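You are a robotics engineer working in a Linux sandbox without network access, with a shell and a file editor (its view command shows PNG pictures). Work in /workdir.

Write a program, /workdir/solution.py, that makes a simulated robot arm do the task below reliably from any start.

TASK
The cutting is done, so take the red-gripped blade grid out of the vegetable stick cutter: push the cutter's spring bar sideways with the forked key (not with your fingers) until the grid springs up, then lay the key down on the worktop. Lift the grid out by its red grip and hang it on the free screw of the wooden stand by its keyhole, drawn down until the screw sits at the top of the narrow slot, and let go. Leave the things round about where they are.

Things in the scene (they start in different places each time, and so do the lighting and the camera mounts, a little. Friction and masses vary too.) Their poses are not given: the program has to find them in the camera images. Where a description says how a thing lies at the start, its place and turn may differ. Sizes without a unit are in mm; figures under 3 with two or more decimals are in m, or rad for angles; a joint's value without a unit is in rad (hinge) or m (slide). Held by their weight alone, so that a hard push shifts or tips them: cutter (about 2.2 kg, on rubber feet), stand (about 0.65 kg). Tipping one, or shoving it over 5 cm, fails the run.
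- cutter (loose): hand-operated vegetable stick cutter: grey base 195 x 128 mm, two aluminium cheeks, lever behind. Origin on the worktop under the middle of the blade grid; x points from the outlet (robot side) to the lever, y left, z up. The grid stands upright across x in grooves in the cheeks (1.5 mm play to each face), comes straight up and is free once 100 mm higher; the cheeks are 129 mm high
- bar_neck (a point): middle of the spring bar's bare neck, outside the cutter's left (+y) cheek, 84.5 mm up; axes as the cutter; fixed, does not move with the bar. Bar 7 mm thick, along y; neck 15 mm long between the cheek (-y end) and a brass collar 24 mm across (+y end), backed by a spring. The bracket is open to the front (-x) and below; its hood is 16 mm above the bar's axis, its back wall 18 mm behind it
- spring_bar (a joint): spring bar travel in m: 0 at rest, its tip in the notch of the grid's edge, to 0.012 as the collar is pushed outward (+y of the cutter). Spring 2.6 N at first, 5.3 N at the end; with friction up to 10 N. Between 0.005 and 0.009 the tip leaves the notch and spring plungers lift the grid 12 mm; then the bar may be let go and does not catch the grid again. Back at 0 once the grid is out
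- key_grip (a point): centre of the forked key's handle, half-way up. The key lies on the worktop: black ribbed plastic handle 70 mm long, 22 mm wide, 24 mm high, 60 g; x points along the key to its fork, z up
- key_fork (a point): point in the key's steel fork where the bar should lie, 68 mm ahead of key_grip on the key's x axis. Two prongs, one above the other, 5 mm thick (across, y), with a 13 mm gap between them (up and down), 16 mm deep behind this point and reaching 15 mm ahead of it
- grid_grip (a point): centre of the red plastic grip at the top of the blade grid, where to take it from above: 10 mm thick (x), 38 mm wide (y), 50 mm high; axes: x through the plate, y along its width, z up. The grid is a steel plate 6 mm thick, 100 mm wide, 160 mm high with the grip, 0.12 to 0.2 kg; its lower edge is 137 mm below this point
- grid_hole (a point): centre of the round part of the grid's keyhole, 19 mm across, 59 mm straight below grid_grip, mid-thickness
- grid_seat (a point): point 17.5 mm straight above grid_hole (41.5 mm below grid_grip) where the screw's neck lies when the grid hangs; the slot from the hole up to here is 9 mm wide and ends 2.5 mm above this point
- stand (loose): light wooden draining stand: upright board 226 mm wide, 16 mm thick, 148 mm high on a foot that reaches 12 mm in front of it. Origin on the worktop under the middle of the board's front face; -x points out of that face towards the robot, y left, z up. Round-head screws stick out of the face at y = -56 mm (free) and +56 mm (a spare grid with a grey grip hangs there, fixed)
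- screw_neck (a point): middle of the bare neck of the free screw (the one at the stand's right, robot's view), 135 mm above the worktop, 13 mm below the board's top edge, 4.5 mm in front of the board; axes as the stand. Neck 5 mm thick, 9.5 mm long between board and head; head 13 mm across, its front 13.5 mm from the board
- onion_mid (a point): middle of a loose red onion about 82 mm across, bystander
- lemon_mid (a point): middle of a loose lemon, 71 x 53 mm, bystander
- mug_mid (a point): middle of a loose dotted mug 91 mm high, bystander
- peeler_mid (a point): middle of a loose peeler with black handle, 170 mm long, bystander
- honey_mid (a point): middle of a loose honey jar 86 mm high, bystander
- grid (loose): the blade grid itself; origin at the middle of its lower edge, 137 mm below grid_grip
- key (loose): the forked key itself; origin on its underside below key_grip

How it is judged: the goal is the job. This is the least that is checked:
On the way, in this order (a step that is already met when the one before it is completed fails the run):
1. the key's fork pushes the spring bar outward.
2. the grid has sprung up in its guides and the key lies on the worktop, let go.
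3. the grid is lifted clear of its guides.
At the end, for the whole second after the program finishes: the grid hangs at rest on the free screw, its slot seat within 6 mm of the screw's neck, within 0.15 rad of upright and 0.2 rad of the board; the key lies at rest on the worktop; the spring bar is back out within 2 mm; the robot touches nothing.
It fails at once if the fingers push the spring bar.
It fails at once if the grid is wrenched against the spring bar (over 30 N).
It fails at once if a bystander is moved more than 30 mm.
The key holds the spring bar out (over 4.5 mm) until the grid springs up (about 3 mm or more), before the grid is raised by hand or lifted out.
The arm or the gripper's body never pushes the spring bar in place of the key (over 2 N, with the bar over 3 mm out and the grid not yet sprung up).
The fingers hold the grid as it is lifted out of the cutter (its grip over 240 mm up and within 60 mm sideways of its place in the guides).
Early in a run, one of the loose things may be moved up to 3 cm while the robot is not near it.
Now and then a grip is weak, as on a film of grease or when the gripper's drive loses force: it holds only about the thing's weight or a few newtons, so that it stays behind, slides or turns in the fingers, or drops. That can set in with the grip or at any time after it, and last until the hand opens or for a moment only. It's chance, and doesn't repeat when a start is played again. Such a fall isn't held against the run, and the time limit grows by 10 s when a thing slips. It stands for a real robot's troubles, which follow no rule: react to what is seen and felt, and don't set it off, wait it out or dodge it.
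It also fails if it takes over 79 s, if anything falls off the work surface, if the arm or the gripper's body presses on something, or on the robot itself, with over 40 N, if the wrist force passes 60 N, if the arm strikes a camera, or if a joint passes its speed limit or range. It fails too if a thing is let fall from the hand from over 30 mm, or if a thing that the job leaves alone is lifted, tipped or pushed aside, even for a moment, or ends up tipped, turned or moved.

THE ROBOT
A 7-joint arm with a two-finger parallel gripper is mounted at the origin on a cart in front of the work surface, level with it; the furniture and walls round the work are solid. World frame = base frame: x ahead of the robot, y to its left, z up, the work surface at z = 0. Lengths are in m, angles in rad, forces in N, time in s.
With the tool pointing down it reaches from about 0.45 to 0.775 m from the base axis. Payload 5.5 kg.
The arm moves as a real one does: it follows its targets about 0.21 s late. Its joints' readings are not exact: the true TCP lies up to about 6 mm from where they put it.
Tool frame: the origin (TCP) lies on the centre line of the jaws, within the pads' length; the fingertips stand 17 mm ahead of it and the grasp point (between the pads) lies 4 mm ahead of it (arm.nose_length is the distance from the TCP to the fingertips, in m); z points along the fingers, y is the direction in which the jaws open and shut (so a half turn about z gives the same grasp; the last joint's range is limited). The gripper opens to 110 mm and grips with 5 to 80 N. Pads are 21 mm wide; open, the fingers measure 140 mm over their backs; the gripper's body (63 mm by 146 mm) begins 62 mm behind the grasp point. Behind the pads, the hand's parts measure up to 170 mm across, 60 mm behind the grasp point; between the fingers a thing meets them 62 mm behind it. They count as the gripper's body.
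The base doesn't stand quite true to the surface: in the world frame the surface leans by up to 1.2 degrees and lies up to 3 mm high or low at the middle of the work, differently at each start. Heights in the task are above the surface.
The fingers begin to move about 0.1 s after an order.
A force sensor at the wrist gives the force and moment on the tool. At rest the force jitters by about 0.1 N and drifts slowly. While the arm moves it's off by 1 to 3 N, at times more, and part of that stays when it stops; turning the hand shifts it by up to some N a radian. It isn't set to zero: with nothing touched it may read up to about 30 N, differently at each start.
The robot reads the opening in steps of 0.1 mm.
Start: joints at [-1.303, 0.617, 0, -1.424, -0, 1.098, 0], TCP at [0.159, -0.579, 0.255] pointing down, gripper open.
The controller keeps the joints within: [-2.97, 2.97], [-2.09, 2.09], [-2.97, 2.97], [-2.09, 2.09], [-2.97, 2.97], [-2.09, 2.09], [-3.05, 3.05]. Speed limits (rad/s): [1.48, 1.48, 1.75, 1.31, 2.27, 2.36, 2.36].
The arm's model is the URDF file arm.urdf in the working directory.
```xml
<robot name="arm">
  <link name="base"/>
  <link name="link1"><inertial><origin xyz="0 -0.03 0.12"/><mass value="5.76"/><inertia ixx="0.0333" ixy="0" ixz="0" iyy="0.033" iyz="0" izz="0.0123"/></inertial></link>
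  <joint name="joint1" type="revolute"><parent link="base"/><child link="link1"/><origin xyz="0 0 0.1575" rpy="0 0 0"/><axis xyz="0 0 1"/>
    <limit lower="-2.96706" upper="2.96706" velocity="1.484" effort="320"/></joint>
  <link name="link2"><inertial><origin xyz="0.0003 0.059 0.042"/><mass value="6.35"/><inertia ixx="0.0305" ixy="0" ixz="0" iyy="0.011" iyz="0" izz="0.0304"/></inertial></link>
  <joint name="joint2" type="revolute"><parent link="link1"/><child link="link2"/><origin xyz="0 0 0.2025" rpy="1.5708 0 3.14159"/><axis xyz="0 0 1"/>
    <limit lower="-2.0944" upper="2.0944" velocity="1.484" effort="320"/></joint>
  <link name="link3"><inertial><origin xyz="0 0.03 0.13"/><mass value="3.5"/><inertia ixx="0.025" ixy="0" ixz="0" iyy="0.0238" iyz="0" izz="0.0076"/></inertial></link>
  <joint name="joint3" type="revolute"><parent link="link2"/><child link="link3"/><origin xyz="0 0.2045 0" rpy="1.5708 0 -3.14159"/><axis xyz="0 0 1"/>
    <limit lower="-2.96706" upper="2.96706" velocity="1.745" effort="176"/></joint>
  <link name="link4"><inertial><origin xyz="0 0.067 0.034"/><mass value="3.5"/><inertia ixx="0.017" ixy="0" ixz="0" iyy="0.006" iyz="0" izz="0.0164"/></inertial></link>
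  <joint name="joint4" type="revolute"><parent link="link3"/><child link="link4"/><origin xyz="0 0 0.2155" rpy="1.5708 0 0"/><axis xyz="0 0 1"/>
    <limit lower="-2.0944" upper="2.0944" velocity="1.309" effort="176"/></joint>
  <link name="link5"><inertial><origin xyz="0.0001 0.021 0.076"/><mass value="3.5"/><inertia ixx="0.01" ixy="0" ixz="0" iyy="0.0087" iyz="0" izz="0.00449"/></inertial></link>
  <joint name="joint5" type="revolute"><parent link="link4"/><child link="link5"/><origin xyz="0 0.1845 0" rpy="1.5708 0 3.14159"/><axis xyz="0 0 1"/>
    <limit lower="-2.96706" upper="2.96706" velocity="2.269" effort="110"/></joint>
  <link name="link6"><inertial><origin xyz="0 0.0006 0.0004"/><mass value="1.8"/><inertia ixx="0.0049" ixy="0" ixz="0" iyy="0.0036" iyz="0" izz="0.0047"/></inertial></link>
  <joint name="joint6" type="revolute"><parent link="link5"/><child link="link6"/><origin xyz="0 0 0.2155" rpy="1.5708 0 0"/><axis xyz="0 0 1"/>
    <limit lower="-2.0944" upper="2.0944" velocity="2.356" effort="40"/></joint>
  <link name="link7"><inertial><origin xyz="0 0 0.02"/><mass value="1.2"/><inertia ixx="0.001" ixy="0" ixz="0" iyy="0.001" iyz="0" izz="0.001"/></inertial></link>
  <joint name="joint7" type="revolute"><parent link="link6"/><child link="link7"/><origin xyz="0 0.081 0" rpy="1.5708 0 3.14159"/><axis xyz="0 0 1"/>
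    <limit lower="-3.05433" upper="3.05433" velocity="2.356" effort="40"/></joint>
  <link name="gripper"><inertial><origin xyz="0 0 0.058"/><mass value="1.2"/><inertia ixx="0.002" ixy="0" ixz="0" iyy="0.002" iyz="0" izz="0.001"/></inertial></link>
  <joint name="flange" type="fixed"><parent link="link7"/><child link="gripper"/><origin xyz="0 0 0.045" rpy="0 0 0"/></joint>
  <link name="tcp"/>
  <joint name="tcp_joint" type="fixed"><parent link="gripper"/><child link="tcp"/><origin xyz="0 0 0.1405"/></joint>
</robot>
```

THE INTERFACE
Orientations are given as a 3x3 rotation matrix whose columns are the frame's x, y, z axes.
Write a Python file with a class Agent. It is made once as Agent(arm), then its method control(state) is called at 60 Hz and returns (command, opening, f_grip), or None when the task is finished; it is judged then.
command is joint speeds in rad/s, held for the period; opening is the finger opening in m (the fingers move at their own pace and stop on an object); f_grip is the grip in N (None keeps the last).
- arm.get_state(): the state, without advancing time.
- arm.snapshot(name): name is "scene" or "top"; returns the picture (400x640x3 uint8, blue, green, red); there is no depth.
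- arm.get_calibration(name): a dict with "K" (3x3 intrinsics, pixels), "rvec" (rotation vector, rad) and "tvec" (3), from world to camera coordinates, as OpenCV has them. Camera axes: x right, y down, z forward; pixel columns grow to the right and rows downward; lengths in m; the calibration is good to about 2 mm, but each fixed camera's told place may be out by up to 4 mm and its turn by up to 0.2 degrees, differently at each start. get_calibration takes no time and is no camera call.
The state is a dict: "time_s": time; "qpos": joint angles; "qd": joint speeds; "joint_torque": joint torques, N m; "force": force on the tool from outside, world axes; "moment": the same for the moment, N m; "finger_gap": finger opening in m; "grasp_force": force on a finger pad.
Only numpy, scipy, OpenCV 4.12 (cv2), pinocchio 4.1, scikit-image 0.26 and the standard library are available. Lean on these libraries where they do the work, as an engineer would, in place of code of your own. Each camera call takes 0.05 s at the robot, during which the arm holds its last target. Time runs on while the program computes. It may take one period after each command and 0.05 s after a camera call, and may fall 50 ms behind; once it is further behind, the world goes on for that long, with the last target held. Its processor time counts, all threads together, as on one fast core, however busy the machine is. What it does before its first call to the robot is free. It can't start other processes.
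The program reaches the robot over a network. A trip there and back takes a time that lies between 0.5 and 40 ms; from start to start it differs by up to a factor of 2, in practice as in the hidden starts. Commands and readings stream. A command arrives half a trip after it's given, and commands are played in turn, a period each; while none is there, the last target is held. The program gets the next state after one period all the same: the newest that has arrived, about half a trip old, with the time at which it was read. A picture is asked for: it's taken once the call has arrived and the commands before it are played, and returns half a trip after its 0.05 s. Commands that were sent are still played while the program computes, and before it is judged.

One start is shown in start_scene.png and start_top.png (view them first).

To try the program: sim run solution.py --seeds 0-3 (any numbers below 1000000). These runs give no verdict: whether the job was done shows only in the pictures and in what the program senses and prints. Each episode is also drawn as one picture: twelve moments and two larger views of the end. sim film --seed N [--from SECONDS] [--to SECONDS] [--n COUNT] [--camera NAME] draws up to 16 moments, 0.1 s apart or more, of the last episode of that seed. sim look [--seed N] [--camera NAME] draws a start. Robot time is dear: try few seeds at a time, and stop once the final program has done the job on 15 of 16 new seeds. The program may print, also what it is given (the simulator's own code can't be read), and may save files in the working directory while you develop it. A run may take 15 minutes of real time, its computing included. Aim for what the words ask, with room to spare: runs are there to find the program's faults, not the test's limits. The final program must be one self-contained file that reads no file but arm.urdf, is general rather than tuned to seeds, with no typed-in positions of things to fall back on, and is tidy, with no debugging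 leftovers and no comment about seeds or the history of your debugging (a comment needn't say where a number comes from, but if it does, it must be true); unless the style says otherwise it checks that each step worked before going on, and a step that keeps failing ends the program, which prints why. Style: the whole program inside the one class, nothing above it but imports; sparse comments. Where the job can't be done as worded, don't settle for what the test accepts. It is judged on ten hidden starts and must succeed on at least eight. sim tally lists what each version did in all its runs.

```bash
cd /workdir; ls -la; sim --help; sim run --help; nproc
```

View /workdir/start_scene.png

View /workdir/start_top.png

```text
total 760
drwxr-xr-x  3 agent agent   4096 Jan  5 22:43 .
drwxr-xr-x 23 root  root    4096 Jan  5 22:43 ..
-rw-r--r--  1 agent agent   3287 Jan  1  1970 arm.urdf
drwxr-xr-x  2 agent agent   4096 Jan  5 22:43 pics
-rw-r--r--  1 agent agent 324441 Jan  1  1970 start_scene.png
-rw-r--r--  1 agent agent 431856 Jan  1  1970 start_top.png
usage: sim [-h] {run,look,film,tally} ...

positional arguments:
  {run,look,film,tally}

options:
  -h, --help            show this help message and exit
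usage: sim run [-h] [--seeds SEEDS] [--film] program

positional arguments:
  program

options:
  -h, --help     show this help message and exit
  --seeds SEEDS
  --film
4
```

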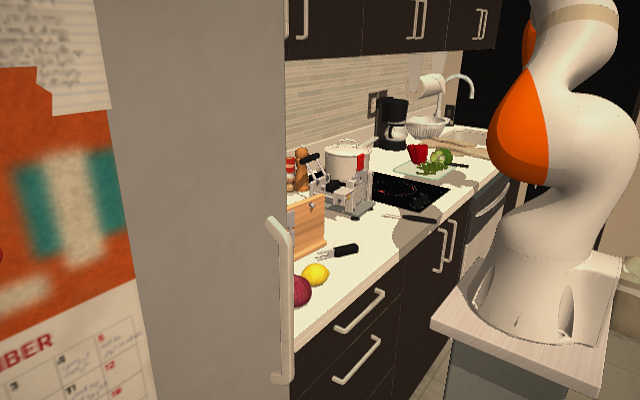

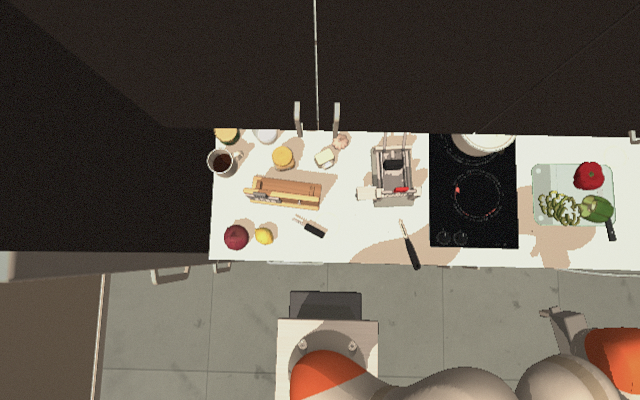

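```bash
cd /workdir; ls pics; sim look --help; sim film --help; sim tally; python3 -c "import sys,cv2,pinocchio,scipy;print(sys.version, scipy.__version__)"; python3 -c "import matplotlib"; 
cat > cap.py <<'E'
import numpy as np, cv2, pickle, os, time
class Agent:
    def __init__(s, arm):
        s.arm=arm
        d={}
        for n in ('scene','top'):
            d[n]=[arm.snapshot(n) for _ in range(3)]; d[n+'_cal']=arm.get_calibration(n)
        d['state']=arm.get_state()
        os.makedirs('data',exist_ok=True)
        k='%06d'%(abs(int(d['top_cal']['tvec'][0]*1e7))%1000000)
        pickle.dump(d,open(f'data/{k}.pkl','wb'))
        print(k,d['scene_cal'],d['top_cal'],d['state'],arm.nose_length,[a for a in dir(arm) if a[0]!='_'])
    def control(s,st): return None
E
time sim run cap.py --seeds 0-3; ls data pics
```

```text
usage: sim look [-h] [--seed SEED] [--camera CAMERA]

options:
  -h, --help       show this help message and exit
  --seed SEED
  --camera CAMERA
usage: sim film [-h] [--seed SEED] [--from START] [--to STOP] [--n N]
                [--camera CAMERA]

options:
  -h, --help       show this help message and exit
  --seed SEED
  --from START
  --to STOP
  --n N
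  --camera CAMERA
no runs yet
3.13.15 (main, Aug  5 2026, 12:25:43) [GCC 15.3.0] 1.16.1
seed 0: ran (1.6 s)
  peaks (forces smoothed over 0.04 s; joint_speed as a share of its limit): {'wrist_N': 0.04, 'joint_speed': 0.0}
  printed:
    378995 {'K': array([[412.91420432,   0.        , 319.42531134],
           [  0.        , 412.91420432, 198.20795685],
           [  0.        ,   0.        ,   1.        ]]), 'rvec': array([ 0.68237286, -2.24350212,  1.49336778]), 'tvec': array([0.42209471, 0.20613496, 0.86537805])} {'K': array([[437.81386755,   0.        , 318.30092577],
           [  0.        , 437.81386755, 193.02763838],
           [  0.        ,   0.        ,   1.        ]]), 'rvec': array([ 2.14785777, -2.1405072 ,  0.14136556]), 'tvec': array([0.03789958, 0.54907699, 1.36217893])} {'time_s': 0.3, 'qpos': array([-1.30300363e+00,  6.17319962e-01, -1.05410798e-05, -1.42438831e+00,
            6.26488169e-06,  1.09829629e+00, -5.73775070e-06]), 'qd': array([ 1.54476107e-03,  5.29962052e-04, -9.74507354e-04,  4.58824997e-05,
            1.01596245e-03,  1.08264889e-03,  4.91952613e-04]), 'joint_torque': array([-1.24567305e-01, -6.00998874e+01, -6.48032068e-01,  2.48096371e+01,
           -6.73936569e-01, -3.97261235e-02,  2.16736706e-02]), 'force': array([ 2.18810944,  4.35994584, -7.28693689]), 'moment': array([ 0.14136286, -0.15232738, -0.03746895]), 'grasp_force': 0.0, 'finger_gap': 0.11055000000000001} 0.017 ['PlanningError', 'get_calibration', 'get_state', 'nose_length', 'snapshot']
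seed 1: ran (1.61 s)
  peaks (forces smoothed over 0.04 s; joint_speed as a share of its limit): {'wrist_N': 0.03, 'joint_speed': 0.0}
  printed:
    296766 {'K': array([[412.91420432,   0.        , 319.42531134],
           [  0.        , 412.91420432, 198.20795685],
           [  0.        ,   0.        ,   1.        ]]), 'rvec': array([ 0.75835992, -2.23308341,  1.49810164]), 'tvec': array([0.46115208, 0.2225386 , 0.86380101])} {'K': array([[437.81386755,   0.        , 318.30092577],
           [  0.        , 437.81386755, 193.02763838],
           [  0.        ,   0.        ,   1.        ]]), 'rvec': array([ 2.15348702, -2.19435593,  0.1174679 ]), 'tvec': array([0.02967665, 0.51705074, 1.37836734])} {'time_s': 0.3083, 'qpos': array([-1.30301608e+00,  6.17288081e-01,  2.97143806e-06, -1.42439645e+00,
           -4.56519693e-06,  1.09828522e+00, -9.65595480e-06]), 'qd': array([-1.24610364e-03,  1.25465677e-03, -6.34410148e-06,  1.19859614e-03,
           -1.33604209e-03, -4.16625065e-04, -1.09297956e-03]), 'joint_torque': array([ 9.84142451e-01, -6.03295080e+01, -1.16410238e-01,  2.47279454e+01,
           -5.84350952e-01, -4.35594336e-03,  2.84863608e-02]), 'force': array([ 0.6645055 , -4.00056272, -1.97119362]), 'moment': array([-0.05001911,  0.00549485, -0.01285838]), 'grasp_force': 0.0, 'finger_gap': 0.11055000000000001} 0.017 ['PlanningError', 'get_calibration', 'get_state', 'nose_length', 'snapshot']
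seed 2: ran (1.61 s)
  peaks (forces smoothed over 0.04 s; joint_speed as a share of its limit): {'wrist_N': 0.02, 'joint_speed': 0.0}
  printed:
    433202 {'K': array([[412.91420432,   0.        , 319.42531134],
           [  0.        , 412.91420432, 198.20795685],
           [  0.        ,   0.        ,   1.        ]]), 'rvec': array([ 0.73243775, -2.2396936 ,  1.48689342]), 'tvec': array([0.42252493, 0.21698906, 0.86419917])} {'K': array([[437.81386755,   0.        , 318.30092577],
           [  0.        , 437.81386755, 193.02763838],
           [  0.        ,   0.        ,   1.        ]]), 'rvec': array([ 2.10802878, -2.17282154,  0.13004598]), 'tvec': array([0.04332022, 0.53056326, 1.3847161 ])} {'time_s': 0.3083, 'qpos': array([-1.30297934e+00,  6.17274341e-01,  2.15392618e-06, -1.42443078e+00,
            1.63719009e-05,  1.09829627e+00, -4.26850138e-06]), 'qd': array([-0.00051681, -0.00155053,  0.00047055,  0.00121164, -0.00057199,
            0.00041598,  0.00038757]), 'joint_torque': array([-4.13791219e-01, -6.00406979e+01, -7.78615620e-01,  2.48688897e+01,
           -6.76045228e-01, -4.96723580e-02, -6.49777006e-03]), 'force': array([-0.13111829, -1.48148667, -6.3801624 ]), 'moment': array([ 0.00013788,  0.10416027, -0.01661257]), 'grasp_force': 0.0, 'finger_gap': 0.11055000000000001} 0.017 ['PlanningError', 'get_calibration', 'get_state', 'nose_length', 'snapshot']
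seed 3: ran (1.6 s)
  peaks (forces smoothed over 0.04 s; joint_speed as a share of its limit): {'wrist_N': 0.03, 'joint_speed': 0.0}
  printed:
    359311 {'K': array([[412.91420432,   0.        , 319.42531134],
           [  0.        , 412.91420432, 198.20795685],
           [  0.        ,   0.        ,   1.        ]]), 'rvec': array([ 0.74667837, -2.21194067,  1.51249194]), 'tvec': array([0.43528069, 0.22603841, 0.86187197])} {'K': array([[437.81386755,   0.        , 318.30092577],
           [  0.        , 437.81386755, 193.02763838],
           [  0.        ,   0.        ,   1.        ]]), 'rvec': array([ 2.1279664 , -2.15614081,  0.14293076]), 'tvec': array([0.03593114, 0.52738265, 1.37453048])} {'time_s': 0.3, 'qpos': array([-1.30303181e+00,  6.17281975e-01,  5.48054375e-06, -1.42439729e+00,
           -9.66948990e-06,  1.09831992e+00, -1.71805625e-05]), 'qd': array([-0.00076333,  0.00088307, -0.00051271,  0.0004336 ,  0.00048562,
           -0.00018878,  0.00033127]), 'joint_torque': array([-1.19341402e+00, -6.04750131e+01, -1.19333667e+00,  2.47222095e+01,
           -7.13962735e-01, -3.72492316e-02,  1.73330147e-02]), 'force': array([2.04409006, 0.06144056, 0.19336339]), 'moment': array([-0.00455365, -0.02596365, -0.012523  ]), 'grasp_force': 0.0, 'finger_gap': 0.11055000000000001} 0.017 ['PlanningError', 'get_calibration', 'get_state', 'nose_length', 'snapshot']
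4 run
data:
296766.pkl
359311.pkl
378995.pkl
433202.pkl

pics:
Traceback (most recent call last):
  File "<string>", line 1, in <module>
    import matplotlib
ModuleNotFoundError: No module named 'matplotlib'

real	0m17.695s
user	0m0.039s
sys	0m0.026s
```

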